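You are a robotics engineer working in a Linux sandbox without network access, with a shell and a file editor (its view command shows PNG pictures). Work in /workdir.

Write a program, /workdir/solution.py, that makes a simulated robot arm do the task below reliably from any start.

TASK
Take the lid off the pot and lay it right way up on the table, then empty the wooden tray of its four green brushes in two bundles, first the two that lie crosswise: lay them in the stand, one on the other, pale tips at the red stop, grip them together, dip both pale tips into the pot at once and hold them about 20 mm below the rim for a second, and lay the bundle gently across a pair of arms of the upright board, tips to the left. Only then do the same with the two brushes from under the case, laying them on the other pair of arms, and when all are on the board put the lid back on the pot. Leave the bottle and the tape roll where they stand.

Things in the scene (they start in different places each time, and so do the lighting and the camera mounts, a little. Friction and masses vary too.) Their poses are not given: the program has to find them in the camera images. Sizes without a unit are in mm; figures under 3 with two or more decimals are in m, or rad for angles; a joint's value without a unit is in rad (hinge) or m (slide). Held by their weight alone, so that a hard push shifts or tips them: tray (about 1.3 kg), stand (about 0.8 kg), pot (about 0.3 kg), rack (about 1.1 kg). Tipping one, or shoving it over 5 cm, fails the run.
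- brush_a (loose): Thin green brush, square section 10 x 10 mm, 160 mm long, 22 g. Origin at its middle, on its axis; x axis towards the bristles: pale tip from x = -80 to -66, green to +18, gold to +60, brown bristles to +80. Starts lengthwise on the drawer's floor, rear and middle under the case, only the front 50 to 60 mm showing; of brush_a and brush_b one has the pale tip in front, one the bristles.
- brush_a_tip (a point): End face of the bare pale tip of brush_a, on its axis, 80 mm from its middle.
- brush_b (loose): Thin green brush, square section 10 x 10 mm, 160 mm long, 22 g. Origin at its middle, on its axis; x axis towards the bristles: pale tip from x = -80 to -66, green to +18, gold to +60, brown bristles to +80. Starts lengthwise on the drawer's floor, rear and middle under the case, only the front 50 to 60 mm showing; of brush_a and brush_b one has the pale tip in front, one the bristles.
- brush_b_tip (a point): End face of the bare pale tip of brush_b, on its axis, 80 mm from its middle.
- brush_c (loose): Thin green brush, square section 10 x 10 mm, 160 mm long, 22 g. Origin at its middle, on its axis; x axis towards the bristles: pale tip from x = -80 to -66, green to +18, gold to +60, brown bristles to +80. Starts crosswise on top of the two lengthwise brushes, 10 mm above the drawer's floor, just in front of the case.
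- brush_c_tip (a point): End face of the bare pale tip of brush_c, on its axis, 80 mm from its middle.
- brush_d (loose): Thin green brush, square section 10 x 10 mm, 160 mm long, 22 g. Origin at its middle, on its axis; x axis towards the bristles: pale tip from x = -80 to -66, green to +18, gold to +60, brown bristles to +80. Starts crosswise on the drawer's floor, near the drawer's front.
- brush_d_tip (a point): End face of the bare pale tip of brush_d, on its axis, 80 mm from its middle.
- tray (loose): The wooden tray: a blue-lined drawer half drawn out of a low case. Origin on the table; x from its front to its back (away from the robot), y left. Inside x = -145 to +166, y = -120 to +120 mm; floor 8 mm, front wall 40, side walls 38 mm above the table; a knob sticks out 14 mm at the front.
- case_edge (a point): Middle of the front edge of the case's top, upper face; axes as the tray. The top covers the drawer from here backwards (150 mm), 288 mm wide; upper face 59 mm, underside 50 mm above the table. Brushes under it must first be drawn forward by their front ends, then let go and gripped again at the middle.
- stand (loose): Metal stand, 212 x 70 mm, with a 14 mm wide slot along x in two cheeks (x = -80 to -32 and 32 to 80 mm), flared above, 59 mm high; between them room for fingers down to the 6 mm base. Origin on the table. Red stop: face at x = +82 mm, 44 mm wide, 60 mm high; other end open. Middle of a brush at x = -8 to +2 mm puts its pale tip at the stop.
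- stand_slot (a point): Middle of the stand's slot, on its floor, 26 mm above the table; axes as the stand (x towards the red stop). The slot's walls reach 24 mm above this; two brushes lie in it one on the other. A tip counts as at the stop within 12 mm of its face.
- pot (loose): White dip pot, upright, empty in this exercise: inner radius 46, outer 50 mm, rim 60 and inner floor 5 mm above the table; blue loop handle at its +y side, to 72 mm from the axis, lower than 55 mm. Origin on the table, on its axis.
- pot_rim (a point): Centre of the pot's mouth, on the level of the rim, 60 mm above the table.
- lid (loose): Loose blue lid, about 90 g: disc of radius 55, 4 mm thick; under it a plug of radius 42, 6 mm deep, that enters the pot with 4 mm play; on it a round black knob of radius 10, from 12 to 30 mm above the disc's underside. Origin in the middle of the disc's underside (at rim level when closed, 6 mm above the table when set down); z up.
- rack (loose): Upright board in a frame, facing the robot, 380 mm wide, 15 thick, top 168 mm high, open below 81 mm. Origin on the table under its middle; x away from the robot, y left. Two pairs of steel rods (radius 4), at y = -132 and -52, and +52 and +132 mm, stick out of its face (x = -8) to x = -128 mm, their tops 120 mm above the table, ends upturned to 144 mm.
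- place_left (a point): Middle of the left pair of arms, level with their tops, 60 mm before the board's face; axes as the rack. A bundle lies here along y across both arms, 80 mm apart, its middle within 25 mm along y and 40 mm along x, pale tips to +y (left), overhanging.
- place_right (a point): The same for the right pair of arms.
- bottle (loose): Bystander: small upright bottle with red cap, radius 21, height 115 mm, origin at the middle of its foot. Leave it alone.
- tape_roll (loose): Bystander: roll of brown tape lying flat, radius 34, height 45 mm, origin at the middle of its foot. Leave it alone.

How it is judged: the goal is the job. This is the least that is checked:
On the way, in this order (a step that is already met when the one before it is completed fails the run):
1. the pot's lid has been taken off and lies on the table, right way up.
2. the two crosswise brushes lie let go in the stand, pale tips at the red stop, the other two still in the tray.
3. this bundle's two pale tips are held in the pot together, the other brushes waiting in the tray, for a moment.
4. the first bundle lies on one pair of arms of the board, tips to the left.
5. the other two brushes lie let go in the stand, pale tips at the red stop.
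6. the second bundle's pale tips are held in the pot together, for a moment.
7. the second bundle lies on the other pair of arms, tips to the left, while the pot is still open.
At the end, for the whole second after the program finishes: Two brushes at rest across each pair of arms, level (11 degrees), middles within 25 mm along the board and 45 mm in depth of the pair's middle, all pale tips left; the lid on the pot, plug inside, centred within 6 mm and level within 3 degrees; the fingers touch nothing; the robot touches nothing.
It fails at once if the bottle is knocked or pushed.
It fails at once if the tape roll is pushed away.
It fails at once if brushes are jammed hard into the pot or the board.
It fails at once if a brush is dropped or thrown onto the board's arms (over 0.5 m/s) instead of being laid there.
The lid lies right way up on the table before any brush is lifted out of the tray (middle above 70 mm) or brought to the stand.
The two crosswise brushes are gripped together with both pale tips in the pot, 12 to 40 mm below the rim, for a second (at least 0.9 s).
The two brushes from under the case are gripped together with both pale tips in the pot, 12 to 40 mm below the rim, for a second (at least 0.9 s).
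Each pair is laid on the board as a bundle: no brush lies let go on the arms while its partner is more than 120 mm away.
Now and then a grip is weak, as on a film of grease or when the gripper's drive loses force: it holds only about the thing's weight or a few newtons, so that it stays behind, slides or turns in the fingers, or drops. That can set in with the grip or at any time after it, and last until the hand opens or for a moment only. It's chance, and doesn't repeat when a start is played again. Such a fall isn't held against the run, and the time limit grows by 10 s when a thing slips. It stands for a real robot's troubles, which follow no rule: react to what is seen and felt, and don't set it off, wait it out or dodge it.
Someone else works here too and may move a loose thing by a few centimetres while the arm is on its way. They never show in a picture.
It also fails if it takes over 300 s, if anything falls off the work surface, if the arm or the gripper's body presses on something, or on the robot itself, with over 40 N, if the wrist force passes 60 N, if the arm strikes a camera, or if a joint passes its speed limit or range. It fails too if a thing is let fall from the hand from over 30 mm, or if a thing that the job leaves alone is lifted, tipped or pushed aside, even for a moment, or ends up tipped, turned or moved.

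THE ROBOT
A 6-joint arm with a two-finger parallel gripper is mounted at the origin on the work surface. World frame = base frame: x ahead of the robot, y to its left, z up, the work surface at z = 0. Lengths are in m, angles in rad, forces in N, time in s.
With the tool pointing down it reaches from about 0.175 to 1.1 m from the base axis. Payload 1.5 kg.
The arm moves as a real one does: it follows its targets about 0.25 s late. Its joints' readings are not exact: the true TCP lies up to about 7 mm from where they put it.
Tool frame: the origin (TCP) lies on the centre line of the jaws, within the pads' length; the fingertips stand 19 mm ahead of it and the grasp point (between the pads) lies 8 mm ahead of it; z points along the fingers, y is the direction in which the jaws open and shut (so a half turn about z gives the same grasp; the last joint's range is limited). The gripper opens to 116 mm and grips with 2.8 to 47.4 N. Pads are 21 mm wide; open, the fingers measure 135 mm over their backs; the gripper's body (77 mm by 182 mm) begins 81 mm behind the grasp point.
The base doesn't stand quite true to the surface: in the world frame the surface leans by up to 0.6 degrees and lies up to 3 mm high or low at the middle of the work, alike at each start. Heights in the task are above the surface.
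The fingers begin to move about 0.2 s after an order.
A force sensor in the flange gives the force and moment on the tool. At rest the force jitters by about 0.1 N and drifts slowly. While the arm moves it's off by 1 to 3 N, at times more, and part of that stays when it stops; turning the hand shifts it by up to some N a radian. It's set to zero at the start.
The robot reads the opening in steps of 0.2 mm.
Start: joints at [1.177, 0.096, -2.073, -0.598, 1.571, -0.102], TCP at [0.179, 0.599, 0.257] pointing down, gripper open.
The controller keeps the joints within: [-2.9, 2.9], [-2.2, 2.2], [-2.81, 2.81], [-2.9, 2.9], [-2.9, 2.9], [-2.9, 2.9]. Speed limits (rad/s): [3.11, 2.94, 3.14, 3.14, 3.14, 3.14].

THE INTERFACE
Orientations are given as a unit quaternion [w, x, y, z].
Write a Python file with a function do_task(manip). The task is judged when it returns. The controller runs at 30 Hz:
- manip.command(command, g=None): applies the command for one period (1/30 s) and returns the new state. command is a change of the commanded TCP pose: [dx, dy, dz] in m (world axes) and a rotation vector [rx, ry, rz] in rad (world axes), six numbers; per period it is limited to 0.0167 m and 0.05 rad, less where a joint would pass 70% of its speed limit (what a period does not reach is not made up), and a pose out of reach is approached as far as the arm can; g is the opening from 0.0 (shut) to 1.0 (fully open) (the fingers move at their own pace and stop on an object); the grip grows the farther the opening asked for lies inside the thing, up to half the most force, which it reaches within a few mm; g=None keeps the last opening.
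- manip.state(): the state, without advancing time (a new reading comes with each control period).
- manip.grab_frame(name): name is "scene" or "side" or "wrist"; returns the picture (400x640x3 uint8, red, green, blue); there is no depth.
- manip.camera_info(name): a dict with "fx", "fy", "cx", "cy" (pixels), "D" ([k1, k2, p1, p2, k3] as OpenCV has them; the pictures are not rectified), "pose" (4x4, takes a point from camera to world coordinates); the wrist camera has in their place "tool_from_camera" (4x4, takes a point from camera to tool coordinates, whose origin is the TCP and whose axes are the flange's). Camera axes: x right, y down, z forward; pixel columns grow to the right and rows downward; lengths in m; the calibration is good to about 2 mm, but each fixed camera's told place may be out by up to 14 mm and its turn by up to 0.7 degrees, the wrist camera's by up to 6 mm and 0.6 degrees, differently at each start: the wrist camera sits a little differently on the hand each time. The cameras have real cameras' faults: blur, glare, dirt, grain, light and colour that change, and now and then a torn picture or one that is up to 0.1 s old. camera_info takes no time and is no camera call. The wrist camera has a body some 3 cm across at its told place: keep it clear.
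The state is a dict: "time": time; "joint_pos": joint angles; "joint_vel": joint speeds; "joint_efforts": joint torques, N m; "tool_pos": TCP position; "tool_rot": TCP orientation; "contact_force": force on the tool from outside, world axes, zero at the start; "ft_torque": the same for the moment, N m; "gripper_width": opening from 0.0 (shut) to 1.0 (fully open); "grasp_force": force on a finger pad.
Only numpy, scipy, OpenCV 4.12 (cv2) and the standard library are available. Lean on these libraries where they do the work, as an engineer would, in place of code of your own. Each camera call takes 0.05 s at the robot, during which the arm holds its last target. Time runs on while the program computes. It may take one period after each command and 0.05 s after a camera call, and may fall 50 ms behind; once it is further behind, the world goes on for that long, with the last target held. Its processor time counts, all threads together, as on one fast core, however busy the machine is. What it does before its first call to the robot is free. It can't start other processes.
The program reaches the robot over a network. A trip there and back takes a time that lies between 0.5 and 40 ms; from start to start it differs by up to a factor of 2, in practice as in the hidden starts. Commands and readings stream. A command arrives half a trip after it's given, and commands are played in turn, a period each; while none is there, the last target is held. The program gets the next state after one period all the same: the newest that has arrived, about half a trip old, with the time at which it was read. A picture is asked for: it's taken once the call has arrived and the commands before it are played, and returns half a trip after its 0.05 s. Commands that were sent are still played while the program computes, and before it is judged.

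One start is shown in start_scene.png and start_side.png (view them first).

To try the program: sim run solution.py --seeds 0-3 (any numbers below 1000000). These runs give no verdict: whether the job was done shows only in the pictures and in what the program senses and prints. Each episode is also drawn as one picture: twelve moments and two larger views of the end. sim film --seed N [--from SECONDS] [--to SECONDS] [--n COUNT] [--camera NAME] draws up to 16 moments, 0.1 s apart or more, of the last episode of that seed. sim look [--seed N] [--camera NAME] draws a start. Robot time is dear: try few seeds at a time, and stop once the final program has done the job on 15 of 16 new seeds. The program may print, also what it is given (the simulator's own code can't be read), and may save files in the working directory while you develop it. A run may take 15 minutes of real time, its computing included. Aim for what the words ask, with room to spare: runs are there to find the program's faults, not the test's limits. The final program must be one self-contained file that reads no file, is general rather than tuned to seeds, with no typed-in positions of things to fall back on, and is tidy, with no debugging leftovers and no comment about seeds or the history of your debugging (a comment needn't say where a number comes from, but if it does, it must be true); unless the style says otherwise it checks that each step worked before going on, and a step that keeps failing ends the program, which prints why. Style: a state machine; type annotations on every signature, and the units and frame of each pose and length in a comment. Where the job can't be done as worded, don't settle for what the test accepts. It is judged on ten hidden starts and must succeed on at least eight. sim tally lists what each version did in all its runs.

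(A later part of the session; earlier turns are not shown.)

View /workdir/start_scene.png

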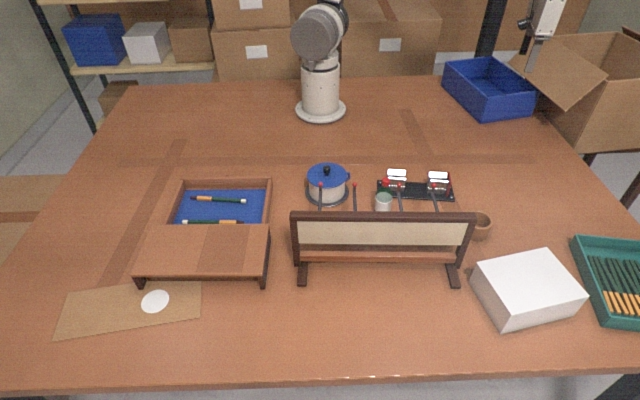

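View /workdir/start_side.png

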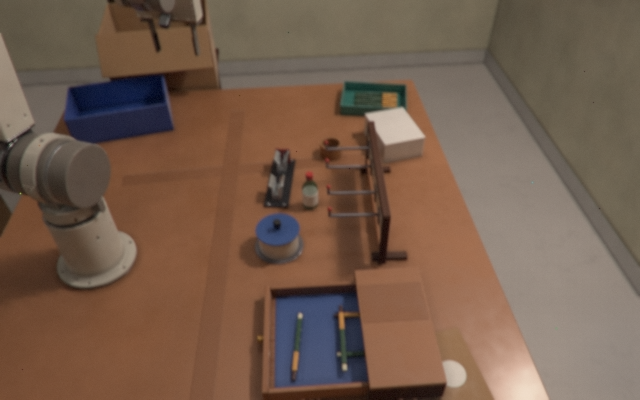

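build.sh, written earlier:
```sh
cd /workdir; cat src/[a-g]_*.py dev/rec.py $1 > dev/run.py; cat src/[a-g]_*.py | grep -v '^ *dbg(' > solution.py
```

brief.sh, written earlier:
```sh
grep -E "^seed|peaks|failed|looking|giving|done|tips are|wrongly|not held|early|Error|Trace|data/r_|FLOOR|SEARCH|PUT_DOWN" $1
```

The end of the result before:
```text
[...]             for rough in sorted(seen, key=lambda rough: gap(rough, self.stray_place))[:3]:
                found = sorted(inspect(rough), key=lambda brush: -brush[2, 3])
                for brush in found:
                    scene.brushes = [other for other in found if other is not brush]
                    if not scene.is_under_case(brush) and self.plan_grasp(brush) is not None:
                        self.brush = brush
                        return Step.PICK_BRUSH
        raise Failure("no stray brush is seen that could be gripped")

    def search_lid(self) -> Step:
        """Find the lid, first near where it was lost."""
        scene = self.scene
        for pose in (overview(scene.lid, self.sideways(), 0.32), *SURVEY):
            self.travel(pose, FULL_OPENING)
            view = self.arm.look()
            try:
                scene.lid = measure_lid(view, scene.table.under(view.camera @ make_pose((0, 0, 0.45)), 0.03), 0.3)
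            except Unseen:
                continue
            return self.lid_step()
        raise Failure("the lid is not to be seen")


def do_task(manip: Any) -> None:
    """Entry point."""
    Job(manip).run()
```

```bash
cd /workdir && sed -n 320,412p src/g_job.py; cat dev/ld.py dev/rec.py dev/inject.py dev/plan.txt dev/build.sh dev/brief.sh dev/ends.py
```

```bash
cd /workdir && grep -n "seed\|Seed" logs4.txt | head -20; awk '/seed 5/,/seed 6/' logs4.txt | cut -c1-200 | head -150
```

```text
    # ----- from the tray to the stand -----

    def find_brush(self) -> Step:
        """Look into the drawer and choose the next brush."""
        if self.strays:
            return Step.SEARCH_BRUSH
        scene = self.scene
        on_floor = TRAY_FLOOR + BRUSH_SIDE / 2
        drawer = make_pose(((TRAY_FRONT + CASE_EDGE) / 2, 0, on_floor))

        def choose(view: View) -> Step:
            scene.tray = measure_tray(view, scene.table.under(scene.tray))
            rough = spot_brushes([view], raised(scene.tray @ drawer, 0.003), (0.10, 0.12), yaw_range(0, 180, 4))
            fits = [fit_brush([view], pose, level_slack(0.008)) for pose in rough]
            free = [pose for pose, likeness in fits if likeness > BRUSH_LIKENESS and not scene.is_under_case(pose)]
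            dbg('tray', scene.tray, *[a for pair in fits for a in pair])
            if free:
                *scene.brushes, self.brush = sorted(free, key=lambda pose: pose[2, 3])
                for pose in free:
                    layer = np.clip(round((pose[2, 3] - scene.tray[2, 3] - on_floor) / BRUSH_SIDE), 0, 1)
                    scene.table.learn(pose, on_floor + layer * BRUSH_SIDE)
                return Step.PICK_BRUSH
            end = spot_front_end(view, scene.tray @ drawer, (0.075, 0.10), yaw_range(yaw_of(scene.tray), 14, 2))
            if end is None or self.bundles_done == 0:
                raise Unseen("no brush to take is seen in the drawer")
            self.brush = end
            return Step.DRAW_BRUSH

        self.travel(overview(scene.tray @ drawer, yaw_of(scene.tray), 0.22), LOOK_OPENING)
        return self.examine(choose)

    def draw_brush(self) -> Step:
        """Draw a brush by its front end out from under the case, and let it go."""
        scene, grasp = self.scene, Grasp(along=0.022, flipped=True)

        def aim(view: View) -> Array:
            end = spot_front_end(view, self.brush, 0.012, yaw_range(yaw_of(self.brush), 4, 1))
            if end is None:
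                raise Unseen("the brush's front end is not where it was")
            self.brush = end
            dbg('end', end, local(scene.tray,end[:3,3])*1000)
            return grasp.on(end)

        self.travel(raised(grasp.on(self.brush), HOVER), grasp.opening)
        self.take(self.line_up(aim), self.brush, 1)
        _, y, z = local(scene.tray, self.brush[:3, 3])
        drawn = scene.tray @ make_pose(((TRAY_FRONT + CASE_EDGE) / 2 - BRUSH_HALF, y, z + 0.001))
        self.arm.move(raised(self.arm.target, 0.001))
        self.arm.move(self.holding_at(drawn), 0.1, force_limit=8.0)
        self.arm.settle()
        self.let_go()
        return Step.FIND_BRUSH

    def plan_grasp(self, brush: Array) -> Grasp | None:
        """The grasp nearest to the brush's middle for which the hand has room."""
        def turning(flipped: bool) -> float:
            here, there = (wrist_turn(Grasp(flipped=flipped).on(pose)) for pose in (brush, self.in_slot(0)))
            return abs(here - wrist_turn(self.arm.target)) + abs(there - here) + 0.8 * flipped

        for along, flipped, (opening, aside) in product(
                sorted(np.arange(-14, 15) * 0.005, key=abs), sorted((False, True), key=turning),
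                ((BRUSH_OPENING, 0.0), (0.018, 0.0), (0.018, 0.0025), (0.018, -0.0025))):
            grasp = Grasp(along, BRUSH_DEPTH, flipped, opening, aside)
            tool = grasp.on(brush)
            if (abs(wrist_turn(tool)) < WRIST_RANGE - 0.1 and np.linalg.norm(tool[:3, 3]) > LEAST_REACH
                    and self.scene.headroom(tool, opening) > -0.002):
                return grasp
        return None

    def pick_brush(self) -> Step:
        """Grip the chosen brush, at its middle if there is room, and lift it."""
        grasp = self.plan_grasp(self.brush)
        if grasp is None:
            raise Failure("there is no room to grip the brush")
        if self.strays:  # its height is less sure, so reach deeper and feel the way
            grasp = replace(grasp, depth=0.003)

        def aim(view: View) -> Array:
            self.brush = measure_brush(view, self.brush)
            dbg('brush', self.brush, grasp)
            return grasp.on(self.brush)

        self.travel(raised(grasp.on(self.brush), HOVER), grasp.opening)
        self.take(self.line_up(aim), self.brush, 1, careful=0.014 if self.strays else 0.002)
        self.load.pose[1, 3] = 0.0  # the pads have centred it
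        self.scene.brushes = []
        self.lift(HOVER)
        self.strays = max(self.strays - 1, 0)
        return Step.STOW if abs(grasp.along) < OFF_MIDDLE - 0.004 else Step.PUT_DOWN

    def stow(self) -> Step:
        """Lay the load in the stand, pale tips at the stop."""
        scene = self.scene
import sys,glob,time,os;sys.path.insert(0,'dev')
import lib,pickle
exec(''.join(open(f).read() for f in sorted(glob.glob('src/[a-g]_*.py'))))
def dbg(*a): pass
def f(P): return '(%.1f %.1f %.1f y%.1f p%.1f)'%(*(P[:3,3]*1000),np.degrees(yaw_of(P)),np.degrees(pitch_of(P)))
def runs(): return sorted(glob.glob('data/r_*'),key=os.path.getmtime)
def load(n=-1):
    name=runs()[n] if isinstance(n,int) and n<1000 else glob.glob(f'data/r_*{n}.pkl')[0]
    V,L=pickle.load(open(name,'rb'))
    out=[]
    for v in V:
        w=View(v['image'],v['intrinsics'],v['tool'],V[-1]['mount'],v['opening']); w.who=v['who']; w.time=v['time']; out.append(w)
    return out,L
def show(ims,name='t',c=2):
    o=[]
    for im in ims:
        if isinstance(im,View): im=im.image
        if im.dtype!=np.uint8: im=(np.clip(im,0,1)*255).astype(np.uint8)
        if im.ndim==2: im=np.dstack([im]*3)
        o.append(im[...,::-1])
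    cv2.imwrite(f'pics/{name}.png',lib.grid(o,c))
def cue(v,names=('gold','green','blue')): return np.dstack([v.cues[n] for n in names])*(.4+.6*v.clear[...,None])+.2*(1-v.clear[...,None])
def probes():
    D=[pickle.load(open(f,'rb')) for f in sorted(glob.glob('data/p3_*'))]
    def mk(d,k,mount=None):
        i=d[0]['wrist'];K,Dd=lib.KD(i);f=d[1][k];s=f[2]
        T=np.eye(4);T[:3,:3]=lib.R_of(s['tool_rot']);T[:3,3]=s['tool_pos']
        return View(cv2.undistort(cv2.medianBlur(f[1],3),K,Dd),K,T,i['tool_from_camera'] if mount is None else mount,s['gripper_width']*.116)
    out=[]
    for d in D:
        m=calibrate_mount([mk(d,k) for k in (1,3,4)]); out.append([mk(d,k,m) for k in range(9)])
    return out


# ---- development recorder ----
import pickle as _pickle, time as _time, traceback as _tb, sys as _sys
np.set_printoptions(precision=3,suppress=True,linewidth=200)
def _f(a):
    if isinstance(a,np.ndarray) and a.shape==(4,4): return '(%.1f %.1f %.1f y%.1f p%.1f)'%(*(a[:3,3]*1000),np.degrees(yaw_of(a)),np.degrees(pitch_of(a)))
    if isinstance(a,(float,np.floating)): return '%.4g'%a
    if isinstance(a,np.ndarray): return str(a.round(1 if np.abs(a).max()>.5 else 3))
    return str(a)
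_views=[];_log=[]
def dbg(*a): print('          v%d'%(len(_views)-1),*map(_f,a))
_look=Arm.look;_step=Arm.step
def look(self):
    v=_look(self); _views.append(dict(image=v.image,intrinsics=v.intrinsics,tool=v.tool,mount=v.mount,opening=v.opening,time=self.state['time'],who=_sys._getframe(1).f_code.co_name+'/'+_sys._getframe(2).f_code.co_name)); return v
def step(self,*a,**k):
    try: _step(self,*a,**k)
    finally:
        s=self.state;_log.append((s['time'],*s['tool_pos'],*self.target[:3,3],*s['contact_force'],s['gripper_width']*116,s['grasp_force'],*s['joint_pos']))
Arm.look=look;Arm.step=step
_do=do_task
def do_task(manip):
    name='/workdir/data/r_%d.pkl'%int(_time.time()*1000%1e9); print(name)
    try: _do(manip)
    except Exception: _tb.print_exc(file=_sys.stdout)
    finally: _pickle.dump((_views,np.array(_log)),open(name,'wb'))
# opens the fingers for a moment at chosen points, as a slip would
PLAN=eval(open('/workdir/dev/plan.txt').read())
_say=Job.say;_st=Arm.step;J={}
class _Stop(BaseException): pass
def say(self,text):
    _say(self,text); J['job']=self
    if text in Step.__members__: J['step']=text;J['t']=self.arm.state['time']
    if self.bundles_done>=PLAN['stop'] and not J.get('todo') and text=='FIND_BRUSH': raise _Stop()
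def step(self,pose=None,opening=None):
    job=J.get('job')
    if job and hasattr(job,'scene'):
        if 'todo' not in J:
            key=min(PLAN['by'],key=lambda k:np.hypot(k[0]-job.scene.rack[0,3]*1000,k[1]-job.scene.rack[1,3]*1000)+abs(k[2]-job.scene.stand[1,3]*1000))
            J['todo']=list(PLAN['by'][key])
        if J.get('n',0)>0:
            J['n']-=1; opening=J['w']+(.003 if J['n'] else -.002)
        elif J['todo'] and self.gripped_width and J['step']==J['todo'][0][0] and eval(J['todo'][0][1],globals(),dict(job=job,p=self.pose,s=job.scene,t=self.state['time']-J['t'])):
            print('INJECT',J['todo'].pop(0),_f(self.pose)); J['n']=10;J['w']=self.gripped_width
    try: _st(self,pose,opening)
    except Dropped: J['n']=0; raise
Job.say=say;Arm.step=step
_do2=do_task
def do_task(manip):
    try: _do2(manip)
    except _Stop: print('stopped by harness')
dict(stop=1,by={
(729,87,8):[('GRIP_BUNDLE','p[2,3]>.075'),('DIP','gap(p,s.stand)>0.08')],
(714,79,232):[('HANG','t>0.1')],
(714,108,-16):[('DIP','t>0.5')],
(696,60,8):[('DIP','pitch_of(p)>0.4')],
})
cd /workdir; cat src/[a-g]_*.py dev/rec.py $1 > dev/run.py; cat src/[a-g]_*.py | grep -v '^ *dbg(' > solution.py
grep -E "^seed|peaks|failed|looking|giving|done|tips are|wrongly|not held|early|Error|Trace|data/r_|FLOOR|SEARCH|PUT_DOWN" $1
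import sys,re,cv2,numpy as np
sys.path.insert(0,'dev');import lib
ims=[]
for fn in sys.argv[1:]:
  for s,p in re.findall(r'seed (\d+) drawn, picture: (\S+)',open(fn).read()):
    im=cv2.imread(p)[675:,600:]; im=im[40:420,200:600].copy()
    cv2.putText(im,s,(5,20),0,.7,(0,255,255),2); ims.append(im)
cv2.imwrite('pics/ends.png',lib.grid(ims,4))
```

```text
1:seed 4: stopped at 310.01 s: out of time (310.01 s, 28.97 s of it while the program computed)
205:seed 5: ran (202.99 s, 7.51 s of it while the program computed)
320:seed 6: stopped at 294.22 s: the program stopped with an error, or used up its computing time (294.22 s, 28.54 s of it while the program computed)
479:seed 7: ran (223.02 s, 8.43 s of it while the program computed)
597:seed 4 drawn, picture: /workdir/pics/film_28_4.png
598:seed 5 drawn, picture: /workdir/pics/film_28_5.png
599:seed 6 drawn, picture: /workdir/pics/film_28_6.png
600:seed 7 drawn, picture: /workdir/pics/film_28_7.png
seed 5: ran (202.99 s, 7.51 s of it while the program computed)
  peaks (forces smoothed over 0.04 s; joint_speed as a share of its limit): {'wrist_N': 8.75, 'joint_speed': 0.46}
  printed:
    /workdir/data/r_221548550.pkl
       0.0 s  SURVEY
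              v2 scene (564.0 -284.0 0.0 y-5.0 p0.0) (448.0 236.0 0.0 y95.0 p-0.0) (422.0 24.0 0.0 y0.0 p-0.0) (713.9 79.5 0.0 y-2.0 p-0.0) (618.0 352.0 0.0 y0.0 p-0.0)
       6.4 s  LID_OFF
              v3 lid (420.8 21.4 53.9 y0.0 p-0.0) knob [-1. -1.]
              v3 take [ 0.2  0.4 -0.6] w 0.01938 F 23.7 room 9
              v4 load [-0.4 -0.2 -0.9]
              v4 touch [ 0.5  0.7 -0. ]
              v5 lid (307.1 190.8 -1.8 y0.0 p-0.0) (306.0 190.0 -0.2 y88.0 p-0.0)
      20.7 s  CHECK_STAND
              v6 red 0.8527 0.03215
              v6 stand (449.5 230.6 -6.8 y93.3 p-0.0) brush [-1.   2.  28.5] 0
      23.1 s  FIND_BRUSH
              v7 tray (565.0 -283.9 -4.0 y-3.6 p-0.0) (469.1 -270.9 10.7 y-93.4 p0.0) 1 (570.2 -276.5 18.9 y85.4 p-0.0) 1
      25.8 s  PICK_BRUSH
              v8 brush (569.6 -277.4 18.9 y84.8 p-0.0) Grasp(along=np.float64(0.0), depth=0.0005, flipped=False, opening=0.026, aside=0.0)
              v8 take [-0.005  0.386 -0.207] w 0.009688 F 23.68 room 14.33
      32.0 s  STOW
              v9 held -1.434 0.7784 1
              v9 stand (449.9 230.1 -7.3 y93.3 p-0.0)
              v9 touch [-0.5  0.2 -0.5]
      40.4 s  CHECK_STAND
              v10 red 0.8669 0.03987
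              v10 stand (449.4 230.8 -6.5 y93.3 p-0.0) brush [-0.7  0.4 31.8] 1
      42.4 s  FIND_BRUSH
              v11 tray (565.0 -283.9 -3.1 y-3.6 p-0.0) (469.1 -271.0 10.8 y-93.5 p0.0) 1
      45.1 s  PICK_BRUSH
              v12 brush (468.1 -271.4 10.8 y-93.8 p0.0) Grasp(along=np.float64(0.0), depth=0.0005, flipped=False, opening=0.026, aside=0.0)
              v12 take [ 0.2  0.4 -0.6] w 0.009688 F 23.68 room 5.4
      51.4 s  STOW
              v13 held 1.188 -2.404 1
              v13 stand (449.8 230.1 -7.1 y93.3 p-0.0)
              v13 touch [0.2 0.6 1.7]
      58.2 s  CHECK_STAND
              v14 red 0.8379 0.03519
              v14 stand (449.4 230.8 -6.6 y93.3 p-0.0) brush [ 0.  -0.2 41.5] 1
      60.2 s  GRIP_BUNDLE
              v15 stand (449.9 230.1 -6.6 y93.3 p-0.0)
              v15 take [-0.005  0.364 -0.109] w 0.009878 F 23.7 room 19
              v15 bodyroom [18, 18] [-269.1  141.3   -6.6] [-290.9  -68.4   -6.1] [ 112.  -174.9    6.6]
              v16 held 0.3219 -1.617 1
              v16 left 0
      67.1 s  DIP
              v17 held -0.07581 -1.207 1
              v17 pot (420.6 22.5 -6.1 y0.0 p-0.0) 0.9964 [0.9 0.8] [-0.2  1.2  0. ]
              v17 diproom 15.01
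              v18 held 0.2658 -1.419 1
              v18 pot (421.7 20.0 -6.1 y0.0 p-0.0) 0.7573 [0.8 0.7] [ 1.1 -2.5  0. ]
              v18 diproom 14.83
              v19 held 0.02478 -1.64 1
      73.8 s  the tips are 16 and 24 mm below the rim
      75.2 s  HANG
    INJECT ('HANG', 't>0.1') (417.3 -22.7 187.3 y87.9 p6.6)
      76.0 s  HANG failed: the thing has slipped out of the fingers
      76.0 s  RECOVER
      76.6 s  FIND_BRUSH
      76.6 s  SEARCH_BRUSH
              v22 stray (433.2 6.6 4.8 y-80.0 p0.0) (436.3 -2.2 48.2 y-79.7 p-34.0) 1
              v22 stray (405.2 2.6 4.8 y-100.0 p0.0) (409.5 -4.6 48.4 y-95.0 p-34.9) 1
      83.7 s  PICK_BRUSH
      86.3 s  looking again: the brush is not where it was expected
              v24 brush (409.3 -5.7 49.2 y-94.7 p-34.9) Grasp(along=np.float64(0.0), depth=0.003, flipped=True, opening=0.018, aside=0.0)
              v24 take [-0.4  0.3 -0.7] w 0.01007 F 22.98 room -19.28
      94.7 s  STOW
              v25 held -0.3223 0.326 1
              v25 stand (449.9 229.6 -6.9 y93.7 p-0.0)
              v25 touch [-0.6  0.1  1.2]
     100.1 s  CHECK_STAND
              v26 red 0.8787 0.04011
              v26 stand (449.8 230.8 -6.4 y93.3 p-0.0) brush [-0.5  1.1 31.7] 1
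     104.6 s  FIND_BRUSH
     104.6 s  SEARCH_BRUSH
              v29 stray (434.2 4.6 4.8 y-80.0 p0.0) (436.5 -2.3 48.3 y-80.0 p-34.2) 1
     111.8 s  PICK_BRUSH
              v30 brush (437.1 -2.8 48.7 y-79.6 p-34.2) Grasp(along=np.float64(0.0), depth=0.003, flipped=True, opening=0.026, aside=0.0)
     119.3 s  PICK_BRUSH failed: the fingers have closed on nothing
     119.3 s  RECOVER
     121.2 s  FIND_BRUSH
     121.2 s  SEARCH_BRUSH
              v33 stray (434.0 6.4 4.8 y-80.0 p0.0) (436.6 -2.4 48.4 y-79.7 p-34.5) 1
     128.2 s  PICK_BRUSH
              v34 brush (437.4 -3.0 48.9 y-79.3 p-34.5) Grasp(along=np.float64(0.0), depth=0.003, flipped=True, opening=0.026, aside=0.0)
     135.8 s  PICK_BRUSH failed: the fingers have closed on nothing
     135.8 s  RECOVER
     137.7 s  FIND_BRUSH
     137.7 s  SEARCH_BRUSH
              v37 stray (434.0 6.4 4.8 y-80.0 p0.0) (436.9 -2.4 47.9 y-79.5 p-34.4) 1
     144.4 s  PICK_BRUSH
              v38 brush (437.5 -2.9 48.4 y-79.5 p-34.4) Grasp(along=np.float64(0.0), depth=0.003, flipped=True, opening=0.026, aside=0.0)
     152.0 s  PICK_BRUSH failed: the fingers have closed on nothing
     152.0 s  RECOVER
     153.8 s  FIND_BRUSH
     153.8 s  SEARCH_BRUSH
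              v41 stray (434.0 6.4 4.8 y-80.0 p0.0) (437.1 -2.3 47.8 y-79.1 p-34.0) 1
     161.1 s  PICK_BRUSH
              v42 brush (437.8 -2.5 48.0 y-79.0 p-34.0) Grasp(along=np.float64(0.0), depth=0.003, flipped=True, opening=0.026, aside=0.0)
     168.7 s  PICK_BRUSH failed: the fingers have closed on nothing
     168.7 s  RECOVER
     170.5 s  FIND_BRUSH
     170.5 s  SEARCH_BRUSH
              v45 stray (434.0 6.4 4.8 y-80.0 p0.0) (437.3 -2.4 48.2 y-79.1 p-34.1) 1
     177.3 s  PICK_BRUSH
              v46 brush (438.1 -3.2 48.9 y-78.7 p-34.1) Grasp(along=np.float64(0.0), depth=0.003, flipped=True, opening=0.026, aside=0.0)
     185.0 s  PICK_BRUSH failed: the fingers have closed on nothing
     185.0 s  RECOVER
     186.9 s  FIND_BRUSH
     186.9 s  SEARCH_BRUSH
              v49 stray (435.9 4.2 4.8 y-80.0 p0.0) (437.7 -2.4 48.5 y-78.8 p-34.2) 1
     193.9 s  PICK_BRUSH
              v50 brush (438.3 -2.9 48.9 y-78.5 p-34.2) Grasp(along=np.float64(0.0), depth=0.003, flipped=True, opening=0.026, aside=0.0)
     201.7 s  PICK_BRUSH failed: the fingers have closed on nothing
     201.7 s  giving up: PICK_BRUSH has failed 6 times, the last time as the fingers have closed on nothing
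seed 6: stopped at 294.22 s: the program stopped with an error, or used up its computing time (294.22 s, 28.54 s of it while the program computed)
seed 5 drawn, picture: /workdir/pics/film_28_5.png
seed 6 drawn, picture: /workdir/pics/film_28_6.png
```

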